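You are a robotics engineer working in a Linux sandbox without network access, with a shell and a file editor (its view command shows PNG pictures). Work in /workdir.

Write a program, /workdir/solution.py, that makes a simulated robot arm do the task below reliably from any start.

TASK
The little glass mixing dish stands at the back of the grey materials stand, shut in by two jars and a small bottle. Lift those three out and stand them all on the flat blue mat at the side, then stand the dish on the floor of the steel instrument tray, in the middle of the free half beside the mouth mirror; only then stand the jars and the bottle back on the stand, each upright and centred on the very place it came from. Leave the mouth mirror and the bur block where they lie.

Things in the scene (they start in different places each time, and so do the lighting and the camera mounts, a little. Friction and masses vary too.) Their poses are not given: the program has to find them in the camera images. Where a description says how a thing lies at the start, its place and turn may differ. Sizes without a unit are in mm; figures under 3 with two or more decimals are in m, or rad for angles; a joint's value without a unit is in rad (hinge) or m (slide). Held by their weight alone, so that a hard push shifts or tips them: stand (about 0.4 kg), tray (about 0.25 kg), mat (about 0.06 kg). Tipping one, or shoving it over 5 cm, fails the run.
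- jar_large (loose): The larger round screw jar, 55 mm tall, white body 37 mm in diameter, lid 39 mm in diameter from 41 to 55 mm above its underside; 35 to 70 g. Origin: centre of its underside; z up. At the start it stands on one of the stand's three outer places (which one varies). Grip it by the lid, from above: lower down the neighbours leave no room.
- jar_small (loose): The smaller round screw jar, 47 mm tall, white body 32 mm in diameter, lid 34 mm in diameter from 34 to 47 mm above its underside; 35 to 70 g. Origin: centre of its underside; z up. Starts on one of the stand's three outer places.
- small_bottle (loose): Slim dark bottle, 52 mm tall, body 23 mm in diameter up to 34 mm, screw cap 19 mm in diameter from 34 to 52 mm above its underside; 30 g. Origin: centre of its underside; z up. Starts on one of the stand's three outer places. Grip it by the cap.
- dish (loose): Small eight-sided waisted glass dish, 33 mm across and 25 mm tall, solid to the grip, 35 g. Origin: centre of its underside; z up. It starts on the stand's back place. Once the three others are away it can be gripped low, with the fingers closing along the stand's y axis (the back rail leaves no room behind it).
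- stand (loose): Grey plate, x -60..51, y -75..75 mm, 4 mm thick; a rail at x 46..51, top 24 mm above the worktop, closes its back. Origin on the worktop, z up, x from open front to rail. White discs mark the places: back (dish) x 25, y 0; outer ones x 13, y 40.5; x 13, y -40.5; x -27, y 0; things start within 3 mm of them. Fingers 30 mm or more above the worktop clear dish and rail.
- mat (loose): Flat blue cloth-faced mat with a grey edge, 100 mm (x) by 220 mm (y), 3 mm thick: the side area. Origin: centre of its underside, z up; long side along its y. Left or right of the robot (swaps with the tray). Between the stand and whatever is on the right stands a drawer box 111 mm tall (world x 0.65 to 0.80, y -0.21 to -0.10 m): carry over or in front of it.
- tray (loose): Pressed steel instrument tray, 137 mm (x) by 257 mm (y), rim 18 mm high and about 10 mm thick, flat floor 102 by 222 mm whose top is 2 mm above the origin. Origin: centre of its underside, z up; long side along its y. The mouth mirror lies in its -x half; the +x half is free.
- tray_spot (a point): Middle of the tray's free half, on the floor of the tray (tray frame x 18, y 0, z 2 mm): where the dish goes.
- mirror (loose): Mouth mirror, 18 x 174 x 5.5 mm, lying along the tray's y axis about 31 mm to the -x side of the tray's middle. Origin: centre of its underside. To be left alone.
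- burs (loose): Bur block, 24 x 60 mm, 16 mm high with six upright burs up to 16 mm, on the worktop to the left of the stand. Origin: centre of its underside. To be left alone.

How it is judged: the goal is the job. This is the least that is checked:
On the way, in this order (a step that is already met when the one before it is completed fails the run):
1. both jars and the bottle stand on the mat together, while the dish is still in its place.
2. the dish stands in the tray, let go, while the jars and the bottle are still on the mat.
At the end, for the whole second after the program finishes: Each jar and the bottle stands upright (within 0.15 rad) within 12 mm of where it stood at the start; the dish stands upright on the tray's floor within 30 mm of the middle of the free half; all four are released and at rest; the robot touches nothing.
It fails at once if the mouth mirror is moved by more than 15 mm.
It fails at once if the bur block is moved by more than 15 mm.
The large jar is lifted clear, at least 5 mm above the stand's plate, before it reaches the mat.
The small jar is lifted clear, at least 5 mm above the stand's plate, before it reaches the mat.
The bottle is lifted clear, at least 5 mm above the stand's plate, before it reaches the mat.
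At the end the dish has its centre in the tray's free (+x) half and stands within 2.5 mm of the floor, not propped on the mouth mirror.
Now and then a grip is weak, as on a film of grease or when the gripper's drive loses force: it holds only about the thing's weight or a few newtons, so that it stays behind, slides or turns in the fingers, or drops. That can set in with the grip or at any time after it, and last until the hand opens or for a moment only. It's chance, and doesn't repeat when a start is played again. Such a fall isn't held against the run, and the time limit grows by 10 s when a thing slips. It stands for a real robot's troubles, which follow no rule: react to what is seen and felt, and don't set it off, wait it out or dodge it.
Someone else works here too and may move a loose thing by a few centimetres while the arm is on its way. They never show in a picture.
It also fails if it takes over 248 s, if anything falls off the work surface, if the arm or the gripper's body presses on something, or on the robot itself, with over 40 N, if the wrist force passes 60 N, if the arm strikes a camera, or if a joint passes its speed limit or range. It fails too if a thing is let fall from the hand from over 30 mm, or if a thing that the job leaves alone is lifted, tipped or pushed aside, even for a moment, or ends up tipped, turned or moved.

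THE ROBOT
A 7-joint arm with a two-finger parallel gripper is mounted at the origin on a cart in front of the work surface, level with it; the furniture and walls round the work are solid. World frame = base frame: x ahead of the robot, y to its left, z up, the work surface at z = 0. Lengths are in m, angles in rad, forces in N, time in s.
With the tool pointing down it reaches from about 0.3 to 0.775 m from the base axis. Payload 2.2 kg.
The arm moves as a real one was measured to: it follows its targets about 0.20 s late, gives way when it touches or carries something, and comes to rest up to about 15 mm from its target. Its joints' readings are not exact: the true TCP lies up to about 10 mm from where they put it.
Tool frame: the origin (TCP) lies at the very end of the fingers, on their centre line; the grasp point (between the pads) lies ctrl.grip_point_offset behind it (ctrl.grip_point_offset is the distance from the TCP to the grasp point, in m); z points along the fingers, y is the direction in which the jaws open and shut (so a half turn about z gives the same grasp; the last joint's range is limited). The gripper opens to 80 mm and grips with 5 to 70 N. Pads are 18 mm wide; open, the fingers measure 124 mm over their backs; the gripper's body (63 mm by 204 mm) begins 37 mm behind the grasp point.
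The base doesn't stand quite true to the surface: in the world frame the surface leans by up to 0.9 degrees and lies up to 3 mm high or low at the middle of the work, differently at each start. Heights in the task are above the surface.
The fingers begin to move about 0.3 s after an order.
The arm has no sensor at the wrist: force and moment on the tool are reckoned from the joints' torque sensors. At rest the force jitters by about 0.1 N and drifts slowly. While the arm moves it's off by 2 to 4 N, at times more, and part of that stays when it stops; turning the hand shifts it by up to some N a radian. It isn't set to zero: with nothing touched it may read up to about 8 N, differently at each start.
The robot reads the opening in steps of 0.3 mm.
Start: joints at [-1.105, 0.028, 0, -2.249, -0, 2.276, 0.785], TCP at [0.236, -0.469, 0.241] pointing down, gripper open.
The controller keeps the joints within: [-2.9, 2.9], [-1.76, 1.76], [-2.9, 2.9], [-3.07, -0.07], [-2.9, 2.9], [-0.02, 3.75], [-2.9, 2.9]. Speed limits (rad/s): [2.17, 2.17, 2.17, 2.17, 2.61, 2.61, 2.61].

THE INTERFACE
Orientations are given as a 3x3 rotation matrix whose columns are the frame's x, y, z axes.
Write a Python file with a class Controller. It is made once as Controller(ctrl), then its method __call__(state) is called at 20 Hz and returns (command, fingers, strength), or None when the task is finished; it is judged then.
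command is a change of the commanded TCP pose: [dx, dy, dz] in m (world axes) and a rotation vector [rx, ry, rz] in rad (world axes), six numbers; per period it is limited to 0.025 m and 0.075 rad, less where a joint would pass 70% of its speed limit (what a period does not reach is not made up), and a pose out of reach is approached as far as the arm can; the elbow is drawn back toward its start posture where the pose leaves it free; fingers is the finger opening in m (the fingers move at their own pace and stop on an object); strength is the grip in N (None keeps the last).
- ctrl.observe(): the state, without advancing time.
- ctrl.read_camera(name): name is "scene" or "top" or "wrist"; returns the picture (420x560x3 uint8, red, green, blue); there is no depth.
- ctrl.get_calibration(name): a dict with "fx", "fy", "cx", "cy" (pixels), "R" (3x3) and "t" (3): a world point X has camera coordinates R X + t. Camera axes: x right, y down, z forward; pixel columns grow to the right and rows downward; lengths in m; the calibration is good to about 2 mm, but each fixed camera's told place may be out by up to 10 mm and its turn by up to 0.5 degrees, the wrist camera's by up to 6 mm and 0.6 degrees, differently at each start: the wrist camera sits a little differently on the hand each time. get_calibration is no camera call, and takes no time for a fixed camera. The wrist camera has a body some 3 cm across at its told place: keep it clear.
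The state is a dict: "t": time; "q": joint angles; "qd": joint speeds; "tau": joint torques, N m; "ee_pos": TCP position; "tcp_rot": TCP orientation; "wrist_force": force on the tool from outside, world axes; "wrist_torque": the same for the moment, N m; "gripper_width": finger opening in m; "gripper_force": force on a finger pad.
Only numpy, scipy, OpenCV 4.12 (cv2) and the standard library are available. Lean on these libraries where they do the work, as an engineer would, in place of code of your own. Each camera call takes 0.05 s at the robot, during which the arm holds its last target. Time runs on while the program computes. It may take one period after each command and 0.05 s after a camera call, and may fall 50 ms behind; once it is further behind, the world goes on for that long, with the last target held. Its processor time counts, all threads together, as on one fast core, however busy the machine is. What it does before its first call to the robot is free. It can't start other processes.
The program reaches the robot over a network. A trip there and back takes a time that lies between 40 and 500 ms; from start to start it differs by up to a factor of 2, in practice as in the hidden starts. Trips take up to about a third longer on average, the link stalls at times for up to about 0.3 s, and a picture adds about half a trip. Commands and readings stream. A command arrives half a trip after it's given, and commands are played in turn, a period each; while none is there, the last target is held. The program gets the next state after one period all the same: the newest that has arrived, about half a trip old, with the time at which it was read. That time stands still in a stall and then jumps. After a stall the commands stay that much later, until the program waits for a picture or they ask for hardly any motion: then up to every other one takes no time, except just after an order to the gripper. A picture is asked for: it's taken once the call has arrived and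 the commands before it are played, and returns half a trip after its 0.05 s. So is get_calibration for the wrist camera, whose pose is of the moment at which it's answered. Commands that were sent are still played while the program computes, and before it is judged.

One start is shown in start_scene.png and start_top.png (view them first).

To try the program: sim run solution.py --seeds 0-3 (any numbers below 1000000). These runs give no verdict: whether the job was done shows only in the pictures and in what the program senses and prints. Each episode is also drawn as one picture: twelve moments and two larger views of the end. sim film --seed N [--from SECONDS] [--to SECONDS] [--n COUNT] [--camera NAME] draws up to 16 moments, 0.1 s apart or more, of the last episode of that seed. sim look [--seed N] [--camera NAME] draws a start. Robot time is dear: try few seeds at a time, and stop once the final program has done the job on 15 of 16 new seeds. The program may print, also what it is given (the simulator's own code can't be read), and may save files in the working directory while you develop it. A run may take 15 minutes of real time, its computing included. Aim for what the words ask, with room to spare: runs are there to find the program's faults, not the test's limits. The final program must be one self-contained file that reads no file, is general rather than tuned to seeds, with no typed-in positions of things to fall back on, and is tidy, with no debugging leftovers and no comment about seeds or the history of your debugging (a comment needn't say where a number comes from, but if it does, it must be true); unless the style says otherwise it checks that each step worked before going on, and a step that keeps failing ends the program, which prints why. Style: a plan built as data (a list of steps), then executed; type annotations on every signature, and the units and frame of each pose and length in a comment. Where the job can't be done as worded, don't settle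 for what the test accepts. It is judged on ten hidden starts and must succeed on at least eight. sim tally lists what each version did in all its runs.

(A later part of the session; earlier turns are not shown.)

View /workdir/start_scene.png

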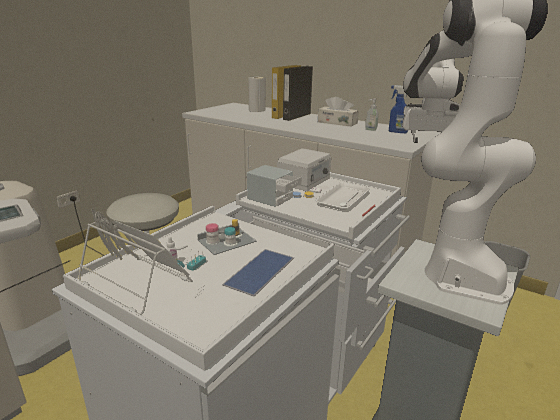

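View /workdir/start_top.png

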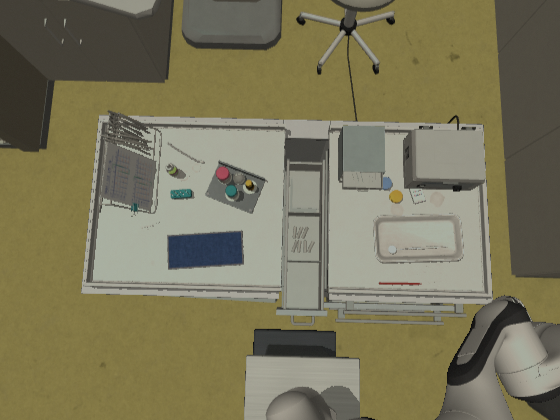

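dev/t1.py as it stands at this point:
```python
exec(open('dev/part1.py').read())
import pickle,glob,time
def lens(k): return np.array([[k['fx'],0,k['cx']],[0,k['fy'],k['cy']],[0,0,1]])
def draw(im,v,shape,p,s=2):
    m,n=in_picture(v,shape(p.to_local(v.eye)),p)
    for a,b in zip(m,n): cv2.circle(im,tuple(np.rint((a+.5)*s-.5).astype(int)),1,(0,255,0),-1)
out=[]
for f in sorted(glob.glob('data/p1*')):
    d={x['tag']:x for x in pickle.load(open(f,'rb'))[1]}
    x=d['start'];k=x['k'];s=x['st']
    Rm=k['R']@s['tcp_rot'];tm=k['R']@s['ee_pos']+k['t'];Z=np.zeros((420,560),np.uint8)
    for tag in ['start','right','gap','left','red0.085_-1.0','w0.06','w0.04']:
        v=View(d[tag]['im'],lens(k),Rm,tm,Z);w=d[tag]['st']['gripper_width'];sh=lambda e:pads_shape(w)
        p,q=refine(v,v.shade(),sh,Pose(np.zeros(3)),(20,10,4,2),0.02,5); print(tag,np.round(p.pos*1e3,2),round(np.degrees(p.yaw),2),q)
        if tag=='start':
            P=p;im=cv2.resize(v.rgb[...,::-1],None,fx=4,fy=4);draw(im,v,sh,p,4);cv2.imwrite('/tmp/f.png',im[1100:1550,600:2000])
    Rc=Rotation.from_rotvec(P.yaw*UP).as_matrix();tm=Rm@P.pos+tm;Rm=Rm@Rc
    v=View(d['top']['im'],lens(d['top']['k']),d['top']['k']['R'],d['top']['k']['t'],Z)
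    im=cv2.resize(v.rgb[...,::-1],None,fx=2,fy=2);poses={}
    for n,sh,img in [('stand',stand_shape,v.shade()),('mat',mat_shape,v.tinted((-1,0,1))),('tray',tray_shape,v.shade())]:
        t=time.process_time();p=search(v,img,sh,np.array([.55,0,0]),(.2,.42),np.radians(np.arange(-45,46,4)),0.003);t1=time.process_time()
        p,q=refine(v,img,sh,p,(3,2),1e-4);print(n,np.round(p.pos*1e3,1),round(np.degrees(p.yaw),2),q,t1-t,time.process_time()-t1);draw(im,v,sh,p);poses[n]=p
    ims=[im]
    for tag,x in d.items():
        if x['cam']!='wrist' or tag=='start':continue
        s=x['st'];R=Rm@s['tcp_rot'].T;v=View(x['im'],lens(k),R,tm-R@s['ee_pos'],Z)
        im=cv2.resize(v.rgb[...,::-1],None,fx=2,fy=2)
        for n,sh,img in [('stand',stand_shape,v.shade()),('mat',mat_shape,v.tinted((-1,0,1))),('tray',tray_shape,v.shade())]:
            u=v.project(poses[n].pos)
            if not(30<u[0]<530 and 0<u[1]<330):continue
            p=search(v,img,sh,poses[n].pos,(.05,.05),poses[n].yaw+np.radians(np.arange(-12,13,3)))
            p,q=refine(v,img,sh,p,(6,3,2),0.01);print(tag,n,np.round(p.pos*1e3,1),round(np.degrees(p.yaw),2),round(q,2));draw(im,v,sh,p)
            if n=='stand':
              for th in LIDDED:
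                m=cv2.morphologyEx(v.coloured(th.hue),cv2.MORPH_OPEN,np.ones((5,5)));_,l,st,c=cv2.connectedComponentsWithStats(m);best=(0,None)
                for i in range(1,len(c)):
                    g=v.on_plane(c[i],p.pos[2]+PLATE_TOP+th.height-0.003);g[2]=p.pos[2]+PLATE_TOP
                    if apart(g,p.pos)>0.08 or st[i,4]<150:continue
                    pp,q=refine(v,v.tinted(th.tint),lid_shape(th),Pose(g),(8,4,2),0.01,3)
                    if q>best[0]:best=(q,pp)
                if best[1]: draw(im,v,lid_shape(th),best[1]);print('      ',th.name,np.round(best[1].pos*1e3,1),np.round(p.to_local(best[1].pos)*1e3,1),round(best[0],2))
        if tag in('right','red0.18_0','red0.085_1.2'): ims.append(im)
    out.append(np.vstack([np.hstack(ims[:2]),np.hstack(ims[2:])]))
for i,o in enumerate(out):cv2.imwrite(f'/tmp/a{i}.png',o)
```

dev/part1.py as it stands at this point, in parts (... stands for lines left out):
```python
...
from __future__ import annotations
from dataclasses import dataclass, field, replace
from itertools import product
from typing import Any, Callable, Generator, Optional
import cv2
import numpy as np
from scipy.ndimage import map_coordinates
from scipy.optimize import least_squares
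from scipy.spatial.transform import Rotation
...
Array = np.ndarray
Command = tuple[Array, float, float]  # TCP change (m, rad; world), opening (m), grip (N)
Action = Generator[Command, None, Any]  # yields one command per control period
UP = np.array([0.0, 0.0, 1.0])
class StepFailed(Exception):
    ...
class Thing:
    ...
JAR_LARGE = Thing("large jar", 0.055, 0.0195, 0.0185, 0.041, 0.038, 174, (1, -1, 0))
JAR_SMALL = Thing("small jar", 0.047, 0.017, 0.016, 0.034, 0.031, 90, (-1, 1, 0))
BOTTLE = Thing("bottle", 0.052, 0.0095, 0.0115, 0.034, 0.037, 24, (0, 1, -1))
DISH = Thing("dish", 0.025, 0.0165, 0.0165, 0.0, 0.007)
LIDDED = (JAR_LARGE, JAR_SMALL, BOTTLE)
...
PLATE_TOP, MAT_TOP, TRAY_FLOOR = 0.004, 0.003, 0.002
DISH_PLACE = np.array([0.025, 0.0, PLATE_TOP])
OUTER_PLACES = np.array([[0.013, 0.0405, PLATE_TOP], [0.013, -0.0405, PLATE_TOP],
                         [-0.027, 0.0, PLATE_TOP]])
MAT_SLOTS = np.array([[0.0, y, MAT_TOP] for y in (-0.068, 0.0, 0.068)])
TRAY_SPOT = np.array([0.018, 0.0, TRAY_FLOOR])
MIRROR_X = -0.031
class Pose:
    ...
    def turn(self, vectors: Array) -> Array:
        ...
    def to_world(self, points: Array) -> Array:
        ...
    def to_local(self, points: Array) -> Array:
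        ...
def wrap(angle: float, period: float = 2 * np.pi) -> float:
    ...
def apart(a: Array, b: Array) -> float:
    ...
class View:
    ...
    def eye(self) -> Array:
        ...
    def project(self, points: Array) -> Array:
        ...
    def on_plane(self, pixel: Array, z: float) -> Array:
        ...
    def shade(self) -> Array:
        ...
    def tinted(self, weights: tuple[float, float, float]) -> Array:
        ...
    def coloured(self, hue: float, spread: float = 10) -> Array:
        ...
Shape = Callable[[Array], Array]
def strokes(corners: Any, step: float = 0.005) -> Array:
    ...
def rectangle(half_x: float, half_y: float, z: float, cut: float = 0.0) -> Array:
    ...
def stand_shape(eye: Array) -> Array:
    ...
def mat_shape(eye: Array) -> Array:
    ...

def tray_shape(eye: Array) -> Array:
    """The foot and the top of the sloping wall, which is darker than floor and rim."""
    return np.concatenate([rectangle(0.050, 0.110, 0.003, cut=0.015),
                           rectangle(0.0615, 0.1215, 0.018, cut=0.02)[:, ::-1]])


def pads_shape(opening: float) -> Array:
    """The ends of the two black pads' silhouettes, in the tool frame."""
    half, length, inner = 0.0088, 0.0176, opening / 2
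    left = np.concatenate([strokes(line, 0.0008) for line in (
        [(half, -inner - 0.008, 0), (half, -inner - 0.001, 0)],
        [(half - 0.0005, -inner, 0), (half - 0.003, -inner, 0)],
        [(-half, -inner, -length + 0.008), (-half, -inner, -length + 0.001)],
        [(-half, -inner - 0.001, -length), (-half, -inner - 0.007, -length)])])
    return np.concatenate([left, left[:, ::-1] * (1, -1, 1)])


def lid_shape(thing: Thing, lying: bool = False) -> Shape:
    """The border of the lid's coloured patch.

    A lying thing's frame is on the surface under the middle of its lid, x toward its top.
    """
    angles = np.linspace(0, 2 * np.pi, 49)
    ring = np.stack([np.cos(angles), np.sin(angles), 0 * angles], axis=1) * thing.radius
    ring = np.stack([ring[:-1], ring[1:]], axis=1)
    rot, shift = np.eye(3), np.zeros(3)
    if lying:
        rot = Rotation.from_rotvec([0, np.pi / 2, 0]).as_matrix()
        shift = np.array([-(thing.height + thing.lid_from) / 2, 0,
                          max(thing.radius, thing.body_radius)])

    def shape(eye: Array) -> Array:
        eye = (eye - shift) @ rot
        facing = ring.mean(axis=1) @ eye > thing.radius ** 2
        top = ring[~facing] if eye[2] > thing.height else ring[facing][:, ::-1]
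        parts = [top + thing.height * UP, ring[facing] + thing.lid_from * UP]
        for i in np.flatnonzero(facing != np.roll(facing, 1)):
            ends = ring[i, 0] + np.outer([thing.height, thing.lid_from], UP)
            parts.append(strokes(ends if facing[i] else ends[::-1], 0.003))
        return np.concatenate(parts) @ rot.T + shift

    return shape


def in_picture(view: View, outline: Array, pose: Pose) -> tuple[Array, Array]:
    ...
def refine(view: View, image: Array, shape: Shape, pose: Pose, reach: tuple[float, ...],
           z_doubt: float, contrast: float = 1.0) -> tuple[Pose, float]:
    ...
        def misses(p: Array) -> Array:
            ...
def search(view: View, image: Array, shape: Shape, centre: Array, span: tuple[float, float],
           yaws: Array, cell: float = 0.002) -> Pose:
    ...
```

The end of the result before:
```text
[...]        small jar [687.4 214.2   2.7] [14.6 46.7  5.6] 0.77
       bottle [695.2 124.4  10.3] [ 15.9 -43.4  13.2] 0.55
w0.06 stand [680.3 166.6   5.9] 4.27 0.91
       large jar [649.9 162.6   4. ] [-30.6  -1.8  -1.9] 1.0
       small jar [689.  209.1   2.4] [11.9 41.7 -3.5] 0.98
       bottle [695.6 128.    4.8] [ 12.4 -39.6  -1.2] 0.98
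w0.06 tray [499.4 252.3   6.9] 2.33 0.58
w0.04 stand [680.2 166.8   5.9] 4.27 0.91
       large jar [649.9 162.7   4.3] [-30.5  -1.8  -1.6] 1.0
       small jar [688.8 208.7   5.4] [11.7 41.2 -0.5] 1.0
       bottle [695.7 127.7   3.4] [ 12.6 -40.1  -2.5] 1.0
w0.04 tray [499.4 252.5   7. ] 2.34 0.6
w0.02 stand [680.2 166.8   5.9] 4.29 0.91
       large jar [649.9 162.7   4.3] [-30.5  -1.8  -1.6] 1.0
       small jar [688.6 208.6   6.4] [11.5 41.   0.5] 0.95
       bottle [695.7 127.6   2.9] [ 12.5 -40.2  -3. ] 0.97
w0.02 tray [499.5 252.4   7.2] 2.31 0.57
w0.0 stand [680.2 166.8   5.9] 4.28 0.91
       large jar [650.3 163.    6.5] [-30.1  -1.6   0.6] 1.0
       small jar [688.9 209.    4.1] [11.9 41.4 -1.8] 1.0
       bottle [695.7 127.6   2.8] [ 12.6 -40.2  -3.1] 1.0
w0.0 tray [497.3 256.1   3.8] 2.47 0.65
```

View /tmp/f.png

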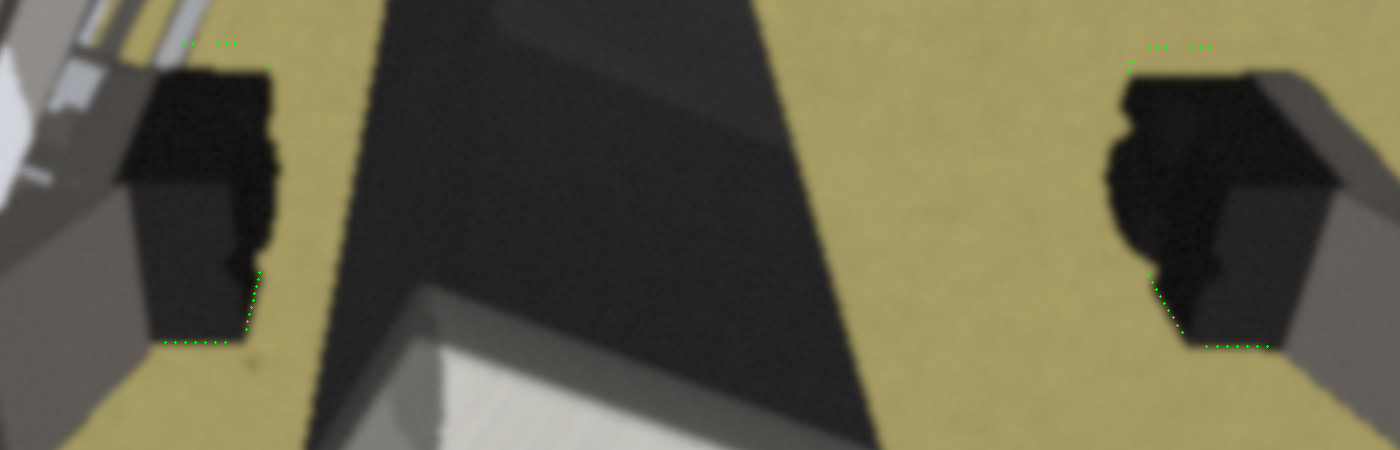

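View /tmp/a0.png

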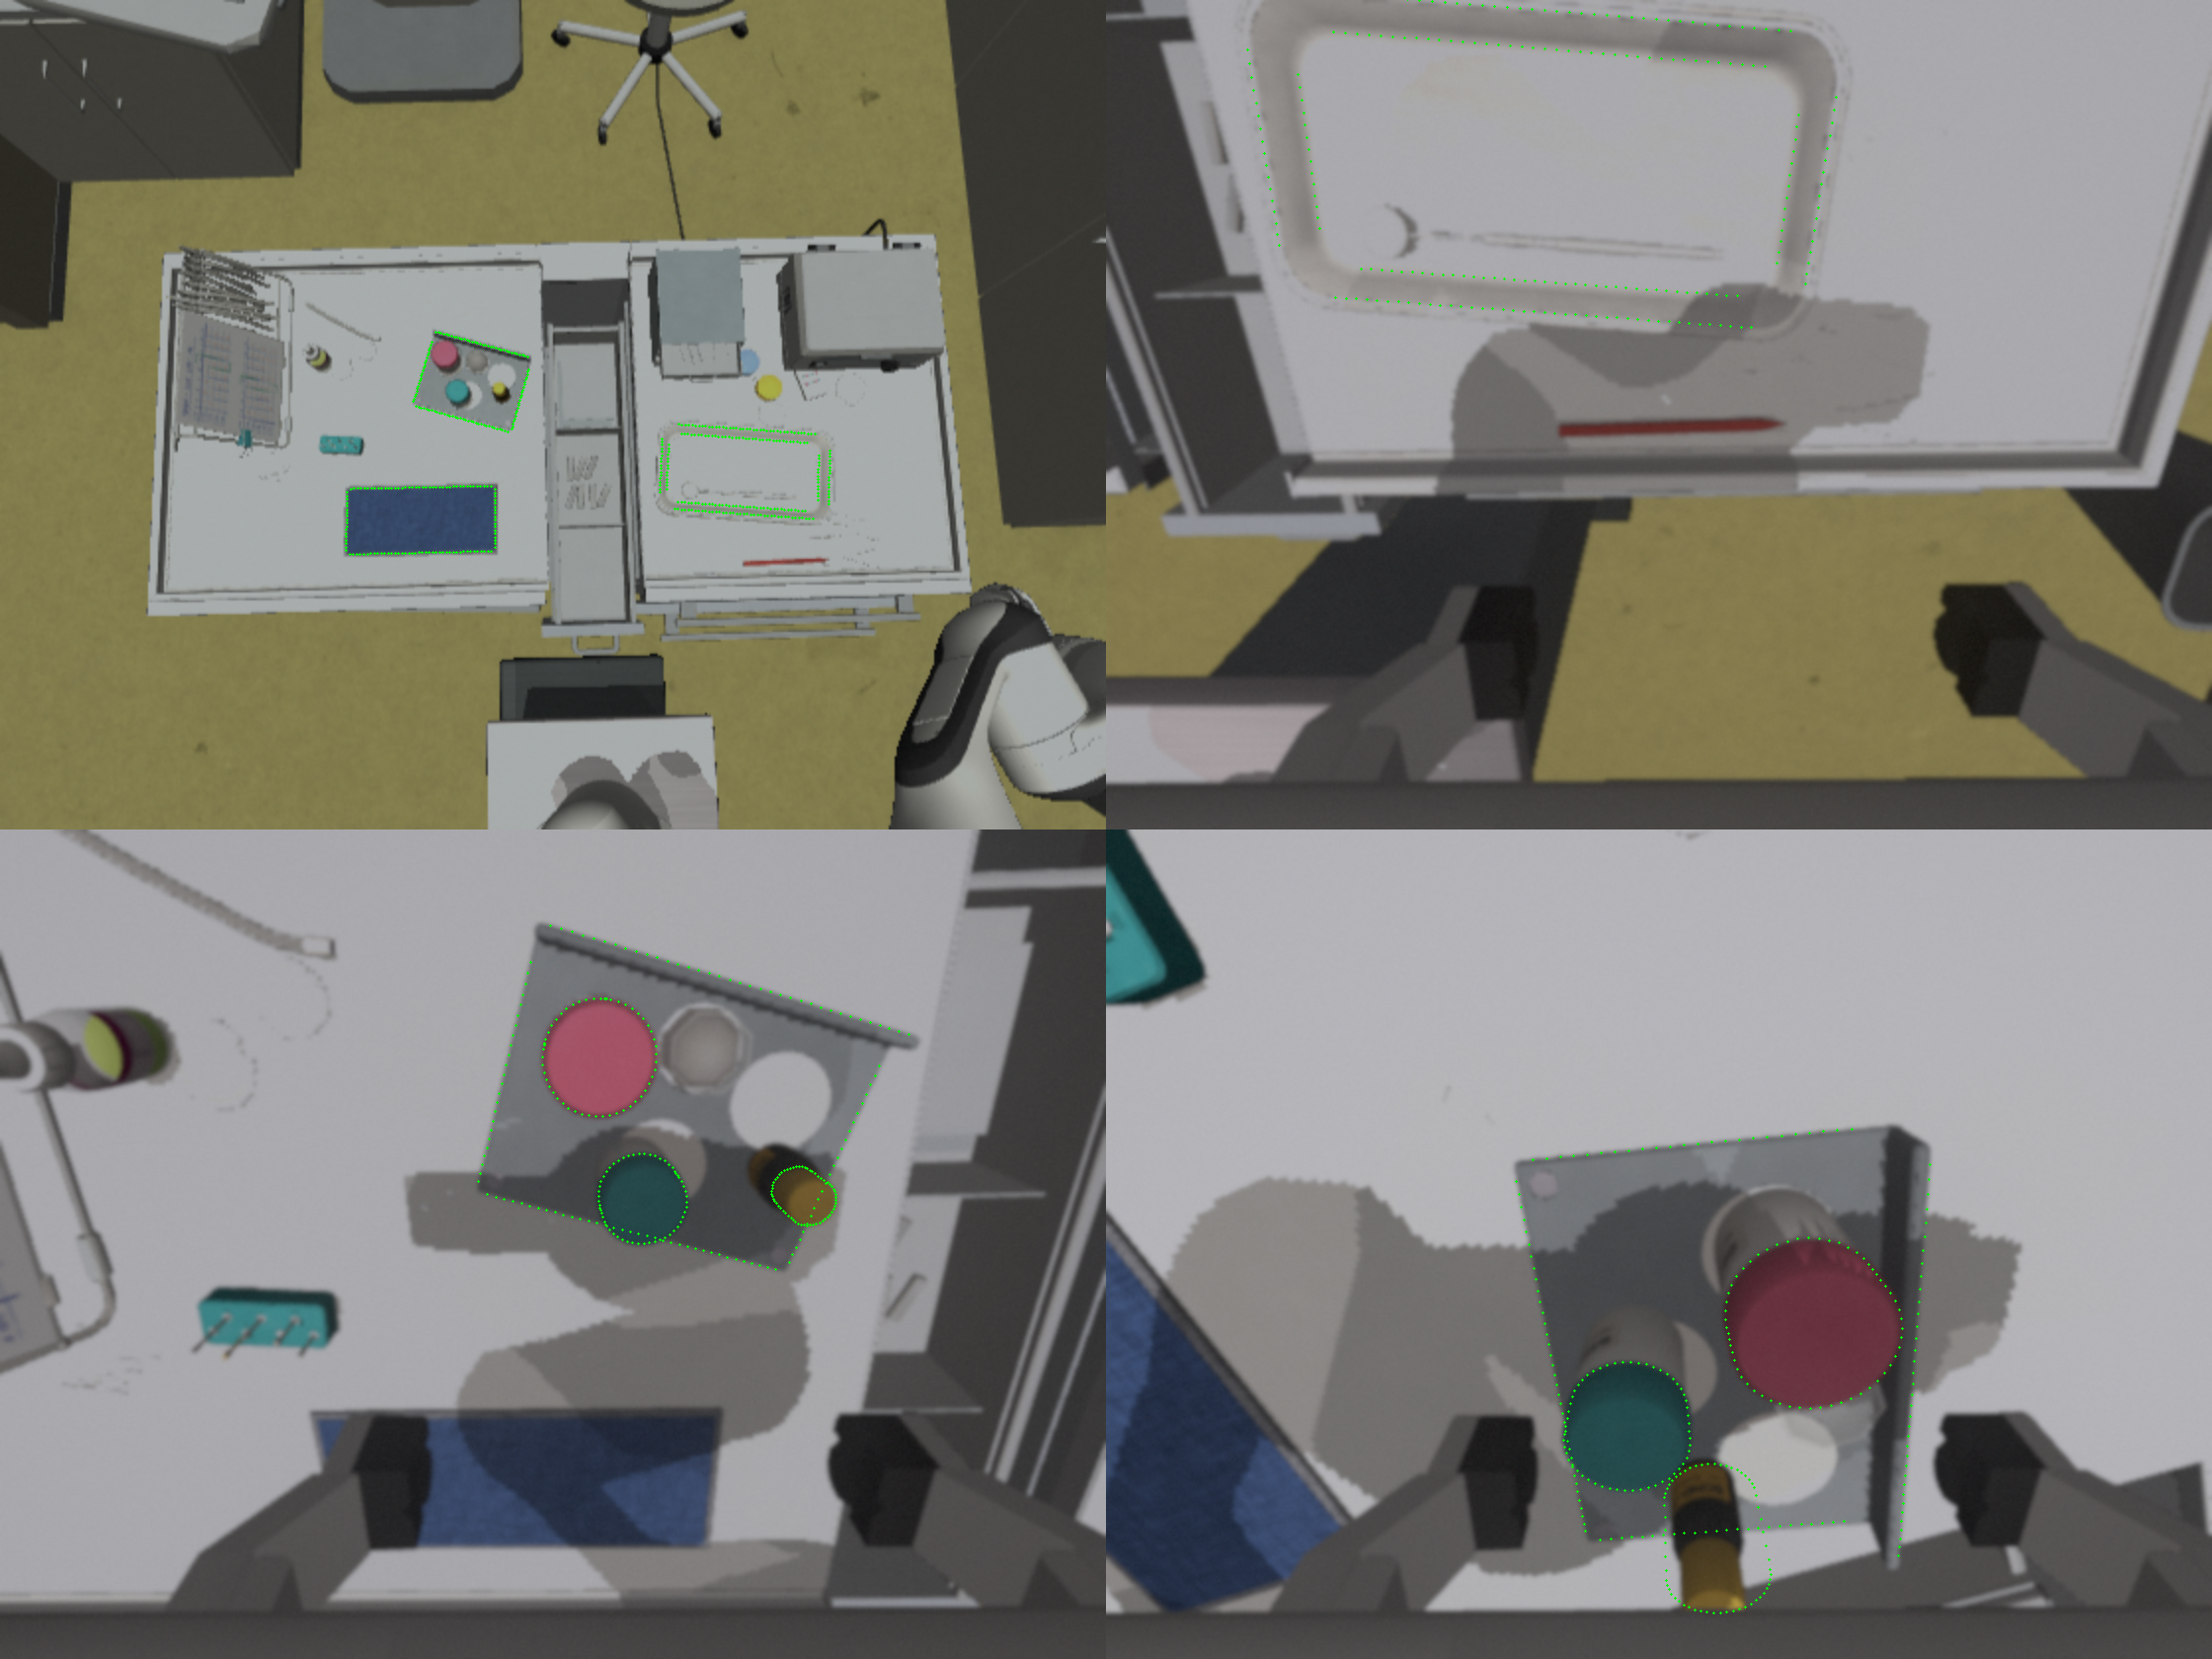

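```bash
cd /workdir; mkdir -p looks; for s in $(seq 10 33); do f=$(sim look --seed $s --camera wrist | awk '{print $2}'); mv $f looks/w$s.png;  f=$(sim look --seed $s --camera top | awk '{print $2}'); mv $f looks/t$s.png; done
python3 -c "
import cv2,numpy as np
ims=[cv2.resize(cv2.imread(f'looks/t{i}.png')[110:300,90:490],None,fx=1.25,fy=1.25,interpolation=cv2.INTER_CUBIC) for i in range(10,34)]
cv2.imwrite('/tmp/a.png',np.vstack([np.hstack(ims[i:i+4]) for i in range(0,24,4)]))
ims=[cv2.imread(f'looks/w{i}.png')[270:420,100:560] for i in range(10,34)]
cv2.imwrite('/tmp/b.png',np.vstack([np.hstack(ims[i:i+4]) for i in range(0,24,4)]))"
```

View /tmp/a.png

View /tmp/b.png

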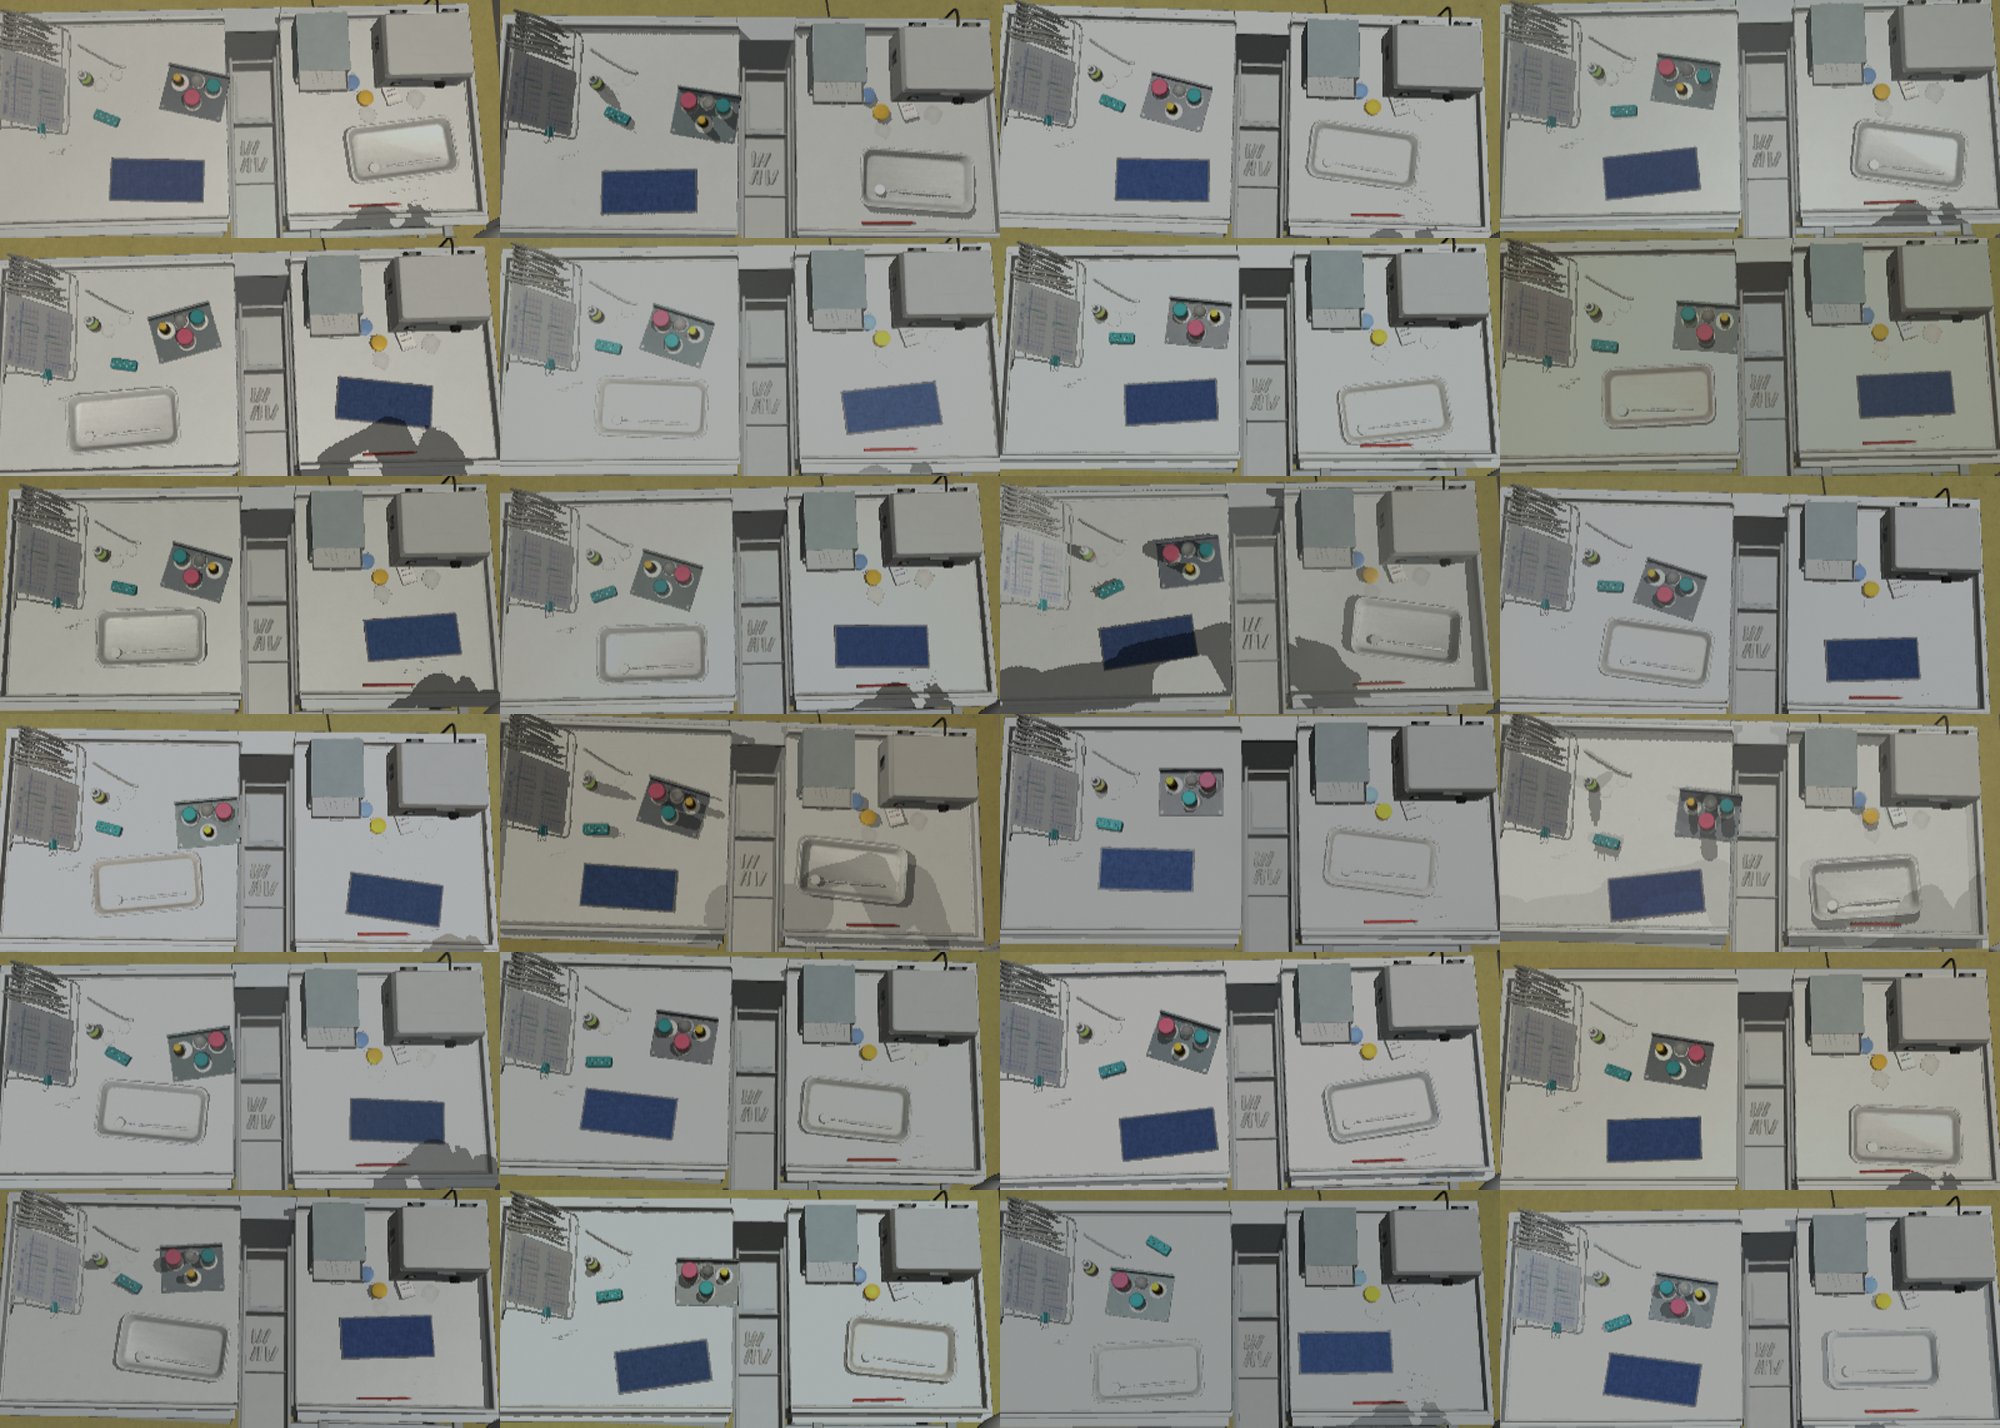

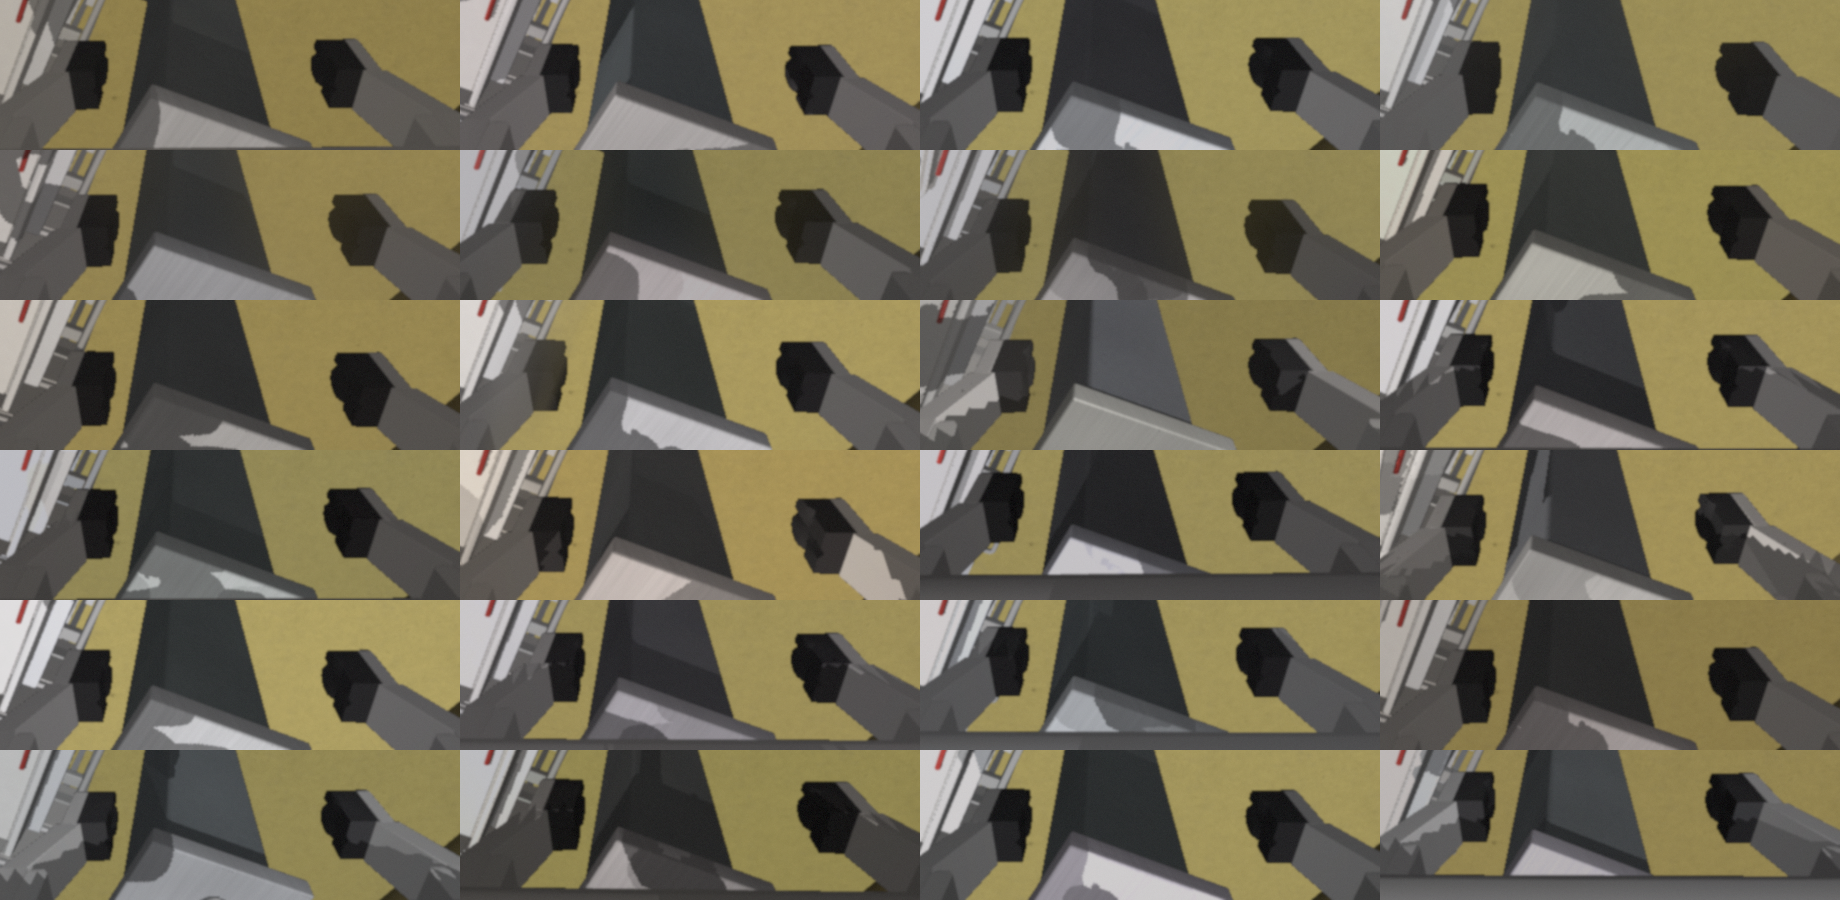

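```bash
cd /workdir; cat > dev/t2.py <<'E'
exec(open('dev/part1.py').read())
import pickle,glob,time
def lens(k): return np.array([[k['fx'],0,k['cx']],[0,k['fy'],k['cy']],[0,0,1]])
D=[{x['tag']:x for x in pickle.load(open(f,'rb'))[1]} for f in sorted(glob.glob('data/p1*'))]
x=D[0]['start'];k=x['k'];s=x['st'];Rm=k['R']@s['tcp_rot'];tm=k['R']@s['ee_pos']+k['t'];Z=np.zeros((420,560),np.uint8);K=lens(k)
def feats(im,w,dark=None):
    g=cv2.GaussianBlur(im.astype(np.float32).max(2),(0,0),0.6)
    v=View(im,K,Rm,tm,Z);out=[]
    for sg in(-1,1):
        c=v.project(np.array([0,sg*(w/2+.004),-.009]));u0,v0=c.astype(int)
        roi=g[v0-65:v0+55,u0-35:u0+35];m=cv2.morphologyEx((roi<min(np.percentile(roi,8)+22,70)).astype(np.uint8),cv2.MORPH_OPEN,np.ones((5,5)))
        n,l,st,cc=cv2.connectedComponentsWithStats(m);i=1+np.argmin(np.hypot(*(cc[1:]-(35,60)).T)-st[1:,4]/100);x0,y0,ww,hh=st[i,:4];x0+=u0-35;y0+=v0-65
        def edge(p,sign):
            d=np.diff(p)*sign;j=d.argmax();wt=np.maximum(d-.4*d.max(),0)*(abs(np.arange(len(d))-j)<=2);return (wt@np.arange(len(d)))/wt.sum()+.5
        def inner(r):
            xs=np.flatnonzero(l[r-(v0-65)]==i)+u0-35;e=xs.max() if sg<0 else xs.min();return e-6+edge(g[r-1:r+2,e-6:e+7].mean(0),-sg)
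        a=inner(y0+5);b=inner(y0+hh-5)
        ca=int(a+sg*8);cb=int(b+sg*9)
        top=y0-6+edge(g[y0-6:y0+7,ca-4:ca+5].mean(1),-1);bot=y0+hh-7+edge(g[y0+hh-7:y0+hh+6,cb-4:cb+5].mean(1),1)
        out.append([inner(int(round(top+4))),top,inner(int(round(bot-4))),bot])
    return np.array(out)
for d in D:
    for t in['start','w0.06','w0.04','w0.02']:
        try:print(t,d[t]['st']['gripper_width'],np.round(feats(d[t]['im'],d[t]['st']['gripper_width']).ravel(),1))
        except Exception as e:print(t,e)
F=[]
for s in range(10,34):
    try:
        f=feats(cv2.imread(f'looks/w{s}.png')[...,::-1].copy(),0.0806).ravel();print(s,np.round(f,1),np.round(f[3]-f[1],1))
        if 62<f[3]-f[1]<74 and 62<f[7]-f[5]<74:F.append(f)
    except Exception as e:print(s,e)
F=np.array(F);print(len(F),F.mean(0),F.std(0));m=F.mean(0)
for nm,(ul,ur,vv) in dict(top=(m[0],m[4],(m[1]+m[5])/2),bot=(m[2],m[6],(m[3]+m[7])/2)).items():
  for W in(.0806,.0816):
    z=W*K[0,0]/(ur-ul);c=np.linalg.solve(K,[(ul+ur)/2,vv,1])*z;print(nm,W,np.round(Rm.T@(c-tm)*1e3,2))
E
python3 dev/t2.py
```

```text
start 0.08061900000000001 [215.2 296.4 210.2 363.6 423.7 295.4 436.3 362.4]
w0.06 0.060028000000000005 [242.  296.4 239.5 363.8 396.6 295.5 407.4 362.4]
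w0.04 0.040135000000000004 [268.1 296.3 267.7 363.7 370.9 295.7 379.4 362.5]
w0.02 0.019893 [294.7 296.1 295.9 363.5 344.9 295.9 350.9 363. ]
start 0.08061900000000001 [217.5 292.5 211.8 360.4 430.6 293.5 443.9 361.4]
w0.06 0.060028000000000005 [244.5 292.1 241.5 360.6 403.5 293.1 414.3 361.5]
w0.04 0.040135000000000004 [271.4 292.3 270.5 360.8 377.  293.1 385.3 361.3]
w0.02 0.019893 [299.  292.6 299.7 361.1 350.5 292.8 356.5 361.2]
10 [205.4 310.4 199.4 378.4 414.2 309.4 426.3 377.4] 68.0
11 [218.5 313.6 212.8 382.4 428.7 315.5 441.8 384.3] 68.7
12 [209.4 307.5 203.  381.4 432.7 307.5 447.4 380.4] 73.9
13 [219.1 311.4 213.6 383.4 439.8 312.4 454.3 384.4] 72.0
14 [216.6 314.4 211.4 385.8 432.6 314.3 446.6 385.4] 71.5
15 [195.6 309.3 187.9 383.5 418.7 309.3 432.1 382.4] 74.1
16 [208.6 318.5 201.6 391.5 428.7 319.3 442.2 392.5] 73.1
17 [206.5 303.4 199.8 376.3 432.  305.5 446.3 378.5] 72.9
18 [213.5 321.4 207.  395.2 434.9 322.5 449.9 396.2] 73.7
19 [205.1 309.9 198.1 380.4 419.9 311.5 431.9 381.3] 70.6
20 [212.6 309.3 206.5 381.5 432.6 308.4 446.8 380.4] 72.3
21 [211.5 304.5 205.4 375.4 431.7 304.5 445.4 376.3] 70.9
22 [215.7 309.5 210.5 377.9 427.2 308.5 440.9 377.4] 68.5
23 zero-size array to reduction operation minimum which has no identity
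24 [201.4 292.5 195.  361.4 415.6 292.  427.9 360.3] 68.9
25 [203.4 314.4 197.  385.3 418.4 313.2 431.3 383.4] 70.9
26 [209.5 319.5 203.4 391.4 425.7 320.5 438.8 391.4] 71.9
27 [222.5 302.4 217.6 371.3 435.3 303.5 449.2 371.9] 68.9
28 [206.5 297.4 200.4 365.3 419.9 297.4 431.8 366.3] 67.9
29 [213.4 319.4 207.7 392.3 433.  317.5 447.3 390.4] 72.9
30 [215.5 311.4 210.4 380.3 424.9 310.5 437.3 378.3] 68.9
31 [222.8 299.4 217.5 369.3 441.9 301.5 456.4 372.3] 69.9
32 [209.5 308.5 203.1 381.4 430.  310.5 443.8 382.4] 72.8
33 [213.1 291.4 207.4 361.4 430.  293.5 442.9 362.4] 70.0
22 [211.82100643 308.63917793 205.84992477 379.5032781  428.61516394
 309.04965446 442.11890643 379.7099859 ] [5.80215101 8.13993697 6.26970933 9.20957457 7.18196563 7.94640037
 8.00017423 8.99319793]
top 0.0806 [6.48 1.53 1.95]
top 0.0816 [5.5  1.72 3.09]
bot 0.0806 [ -9.33   1.54 -14.84]
bot 0.0816 [-10.51   1.73 -13.9 ]
```

```bash
cd /workdir; python3 - <<'E'
s=open('dev/part1.py').read()
a=s.index('def pads_shape');b=s.index('def lid_shape')
s=s[:a]+'''def pads_shape(opening: float) -> Shape:
    """The ends of the two black pads' silhouettes, in the hand frame."""
    x, y, low, high = 0.00785, opening / 2 - 0.0003, -0.0005, 0.0163
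    left = np.concatenate([strokes(line, 0.0008) for line in (
        [(x, y + 0.008, low), (x, y + 0.001, low)],
        [(x - 0.0005, y, low), (x - 0.003, y, low)],
        [(-x, y, high - 0.008), (-x, y, high - 0.001)],
        [(-x, y + 0.001, high), (-x, y + 0.007, high)])])
    return lambda eye: np.concatenate([left, left[:, ::-1] * (1, -1, 1)])


'''+s[b:]
open('dev/part1.py','w').write(s)
s=open('dev/t1.py').read()
s=s.replace("Rm=k['R']@s['tcp_rot'];","FL=np.diag([1,-1,-1.]);Rm=k['R']@s['tcp_rot']@FL;").replace("R=Rm@s['tcp_rot'].T","R=Rm@FL@s['tcp_rot'].T").replace("sh=lambda e:pads_shape(w)","sh=pads_shape(w)")
s=s.replace("p,q=refine(v,v.shade(),sh,Pose(np.zeros(3)),(20,10,4,2),0.02,5);","p,q=pads(v,sh);")
s=s.replace("out=[]","""out=[]
def pads(v,sh):
    g=v.tinted((.5,.5,0))
    return max((refine(v,g,sh,search(v,g,sh,z*UP,(.012,.012),[0],0.0005),(5,3,2),0.02,3) for z in(-.005,0,.005)),key=lambda f:f[1])
""").replace("(8,4,2),0.01,3","(8,4,2),0.0002,3")
s+='''
for sd in range(10,34):
    x=d['start'];s=x['st'];k=x['k']
    v=View(cv2.imread(f'looks/w{sd}.png')[...,::-1].copy(),lens(k),k['R']@s['tcp_rot']@FL,k['R']@s['ee_pos']+k['t'],Z)
    t=time.process_time();p,q=pads(v,pads_shape(.0806));print(sd,np.round(p.pos*1e3,2),round(np.degrees(p.yaw),2),round(q,2),round(time.process_time()-t,2))
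'''
open('dev/t1.py','w').write(s)
E
python3 dev/t1.py | grep -v "^w0.0[24 ] [st]"
```

```text
start [ 1.63 -1.81 -5.31] 0.37 0.9821428571428571
right [ 1.6  -1.93 -5.33] 0.38 0.9464285714285714
gap [ 1.73 -1.82 -5.16] 0.44 0.9642857142857143
left [ 1.76 -1.75 -5.08] 0.31 0.9642857142857143
red0.085_-1.0 [ 1.72 -1.78 -5.15] 0.36 0.9821428571428571
w0.06 [ 1.45 -1.93 -5.45] 0.49 0.9827586206896551
w0.04 [ 1.35 -1.96 -5.5 ] 0.52 0.9107142857142857
stand [631.9 172.6  -0. ] -17.49 1.0 0.1028621489999999 0.006406735000000108
mat [428.7 252.3  -0. ] -0.84 1.0 0.10680435200000016 0.004446453999999989
tray [ 481.4 -217.6    0. ] -6.05 0.9181818181818182 0.11274137699999986 0.006557595000000083
right tray [ 495.4 -230.7   11.5] -5.33 0.56
gap tray [ 502.5 -211.3   13. ] -5.34 0.59
left mat [443.4 251.2   3.5] 0.13 1.0
red0.18_0 stand [652.7 169.8   5.8] -16.38 0.93
       large jar [677.4 206.6   0.7] [13.3 42.2 -5. ] 1.0
       small jar [624.  189.5   9.7] [-33.   10.8   3.9] 0.55
       bottle [625.7 128.5   9.7] [-14.2 -47.2   4. ] 0.65
red0.11_0 stand [651.9 170.5   5.9] -16.3 0.92
       large jar [676.3 207.4   5.3] [13.1 42.3 -0.7] 1.0
       small jar [619.2 188.7   1.2] [-36.4   8.3  -4.7] 1.0
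       bottle [6.195e+02 1.241e+02 3.000e-01] [-18.1 -53.6  -5.6] 1.0
red0.085_0 stand [650.8 170.7   4.5] -16.4 0.74
       large jar [675.1 207.2   5.2] [12.9 41.8  0.6] 1.0
       small jar [621.2 189.5   7. ] [-33.7   9.6   2.5] 0.59
       bottle [644.  144.    8.5] [  1.  -27.6   4. ] 0.35
red0.085_1.2 stand [651.3 169.8   4.9] -16.34 0.82
       large jar [677.  204.7   4.3] [14.9 40.7 -0.6] 0.91
       small jar [621.3 186.1   3.2] [-33.3   7.2  -1.7] 1.0
       bottle [627.1 137.5   8.9] [-14.1 -37.8   4. ] 0.43
red0.085_-1.0 stand [650.5 170.6   4.6] -16.33 0.78
       large jar [674.9 209.9   4.2] [12.3 44.6 -0.4] 0.97
       small jar [618.9 192.1   2.7] [-36.4  11.8  -1.9] 1.0
       bottle [620.3 128.9   3.4] [-17.3 -48.4  -1.2] 0.97
w0.06 stand [652.1 170.7   5.7] -16.3 0.88
       large jar [677.8 208.1   9.9] [14.2 43.   4.1] 1.0
       small jar [624.5 190.5   9.5] [-32.   11.3   3.8] 1.0
       bottle [620.3 123.1  -2.1] [-17.1 -54.7  -7.8] 1.0
       large jar [677.6 208.1   9.2] [14.1 42.9  3.6] 1.0
       small jar [624.4 190.6   9.5] [-32.   11.2   3.8] 1.0
       bottle [625.5 130.1   9.7] [-14.  -46.6   4. ] 0.95
       large jar [676.9 207.6   4. ] [13.6 42.2 -1.6] 1.0
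       small jar [624.8 190.8  10.3] [-31.7  11.4   4.7] 1.0
       bottle [625.5 130.2   9.5] [-14.  -46.5   4. ] 0.85
w0.0 stand [652.  171.    5.6] -16.3 0.9
       large jar [677.6 208.2   9.6] [14.2 42.9  4. ] 1.0
       small jar [624.5 190.7   9.6] [-32.   11.2   4. ] 1.0
       bottle [625.5 130.3   9.8] [-14.  -46.5   4.1] 0.97
start [ 4.71 -3.09 -3.56] -0.35 0.9821428571428571
right [ 2.08 -5.02 -6.13] -0.34 0.7857142857142857
gap [ 4.64 -3.17 -3.52] -0.23 0.9642857142857143
left [ 4.85 -3.03 -3.36] -0.43 0.9464285714285714
red0.085_-1.0 [ 4.82 -3.09 -3.34] -0.45 0.9821428571428571
w0.06 [ 4.59 -3.06 -3.57] -0.36 0.9655172413793104
w0.04 [ 4.44 -3.14 -3.72] -0.34 0.9821428571428571
stand [667.8 165.   -0. ] 3.25 0.9916666666666667 0.10285753899999994 0.005509463999999742
mat [ 496.9 -302.4   -0. ] 6.51 0.85 0.10745916300000014 0.006985545000000037
tray [491.5 253.5   0. ] 0.79 0.9409090909090909 0.11304339700000021 0.007440384999999772
right mat [ 506.5 -312.9   -4.9] 7.76 0.96
left tray [500.7 255.2   6.4] 1.98 0.62
red0.18_0 stand [681.9 165.4   4.6] 4.2 1.0
       large jar [652.4 161.9   7.8] [-29.7  -1.3   3.2] 1.0
       small jar [690.3 207.1   6.4] [11.4 41.   1.8] 1.0
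       bottle [696.9 127.8   8.6] [ 12.2 -38.6   4. ] 0.85
red0.18_0 tray [501.2 251.3   5.3] 2.43 0.71
red0.11_0 stand [680.7 166.4   3.8] 4.38 0.87
       large jar [650.3 162.5   3.4] [-30.6  -1.5  -0.4] 1.0
       small jar [689.1 208.4   4.4] [11.5 41.2  0.5] 1.0
       bottle [696.  129.    7.7] [ 12.3 -38.4   3.9] 0.68
red0.085_0 stand [680.2 166.3   3.5] 4.18 0.88
       large jar [650.4 162.7   6.1] [-29.9  -1.4   2.6] 0.83
       small jar [688.  208.7   3.4] [10.9 41.7 -0.1] 1.0
       bottle [694.4 127.4   2.9] [ 11.4 -39.8  -0.7] 0.9
red0.085_1.2 stand [680.5 166.4   3.5] 4.13 0.93
       large jar [650.8 163.4   7.7] [-29.9  -0.8   4.2] 0.91
       small jar [689.  207.9   7.3] [11.4 40.8  3.8] 1.0
       bottle [697.4 124.6   2.7] [ 13.9 -42.8  -0.8] 0.97
red0.085_-1.0 stand [676.7 165.7  -4.3] 4.15 0.75
       large jar [648.6 165.5   2. ] [-28.1   1.9   6.4] 0.98
       small jar [ 6.880e+02  2.146e+02 -3.000e-01] [14.7 48.   4.1] 0.71
       bottle [ 6.946e+02  1.312e+02 -3.000e-01] [ 15.4 -35.7   4. ] 0.72
w0.06 stand [681.3 166.6   4.4] 4.28 0.91
       large jar [651.9 163.1   8.3] [-29.5  -1.3   3.9] 1.0
       small jar [689.5 208.    7.3] [11.3 40.7  2.8] 1.0
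       bottle [696.  129.4   7.9] [ 11.9 -38.2   3.4] 0.9
w0.06 tray [500.4 252.2   5.5] 2.34 0.57
       large jar [651.5 163.    6.3] [-29.9  -1.5   1.9] 1.0
       small jar [689.9 209.    1.8] [11.8 41.5 -2.6] 0.95
       bottle [696.1 129.2   6.8] [ 12.  -38.5   2.4] 0.97
       large jar [651.  162.7   3. ] [-30.5  -1.8  -1.4] 1.0
       small jar [689.9 209.1   1.3] [11.9 41.6 -3.2] 0.95
       bottle [695.8 129.8   8.8] [ 11.8 -37.9   4.3] 0.92
w0.0 stand [681.2 166.7   4.4] 4.3 0.91
       large jar [651.5 163.1   6.5] [-29.9  -1.4   2.1] 1.0
       small jar [689.3 207.7   9.5] [11.2 40.3  5.1] 0.91
       bottle [695.8 129.8   8.6] [ 11.8 -38.    4.2] 0.93
w0.0 tray [499.4 254.2   3.9] 2.37 0.64
10 [-2.89  2.01 -3.05] 0.48 0.96 0.05
11 [-3.87 -3.13 -1.75] -0.48 0.95 0.05
12 [ 3.15 -1.34  2.87] -0.02 0.96 0.05
13 [ 0.86 -4.54  2.23] -0.47 0.96 0.05
14 [-2.28 -3.05  0.26] 0.05 0.98 0.05
15 [2.41 3.63 2.98] -0.03 0.98 0.04
16 [-1.78 -0.58  3.13] -0.34 0.98 0.05
17 [ 3.68 -0.23  2.01] -0.69 0.89 0.05
18 [-2.11 -2.54  3.97] -0.36 0.96 0.05
19 [-0.64  1.25 -0.04] -0.65 1.0 0.05
20 [ 0.99 -1.87  1.1 ] 0.31 0.95 0.05
21 [ 2.95 -1.67  0.74] -0.33 0.88 0.05
22 [-1.43 -2.36 -2.05] 0.22 0.95 0.04
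23 [ 0.05 -2.13  4.4 ] -0.59 0.96 0.05
24 [ 5.15  2.8  -3.17] 0.33 0.95 0.04
25 [-2.01  1.85 -0.04] 0.58 0.93 0.05
26 [-3.57 -0.55  1.48] -0.2 0.96 0.05
27 [ 0.97 -4.98 -2.34] -0.19 0.98 0.04
28 [ 2.94  1.   -3.12] -0.31 0.89 0.04
29 [-2.01 -2.24  2.55] 0.64 0.96 0.05
30 [-3.16 -1.89 -2.86] 0.52 0.86 0.05
31 [ 4.18 -5.7   0.13] -0.77 0.89 0.05
32 [ 0.79 -0.82  1.22] -0.52 0.93 0.04
33 [ 5.89 -1.9  -2.18] -0.37 0.84 0.05
```

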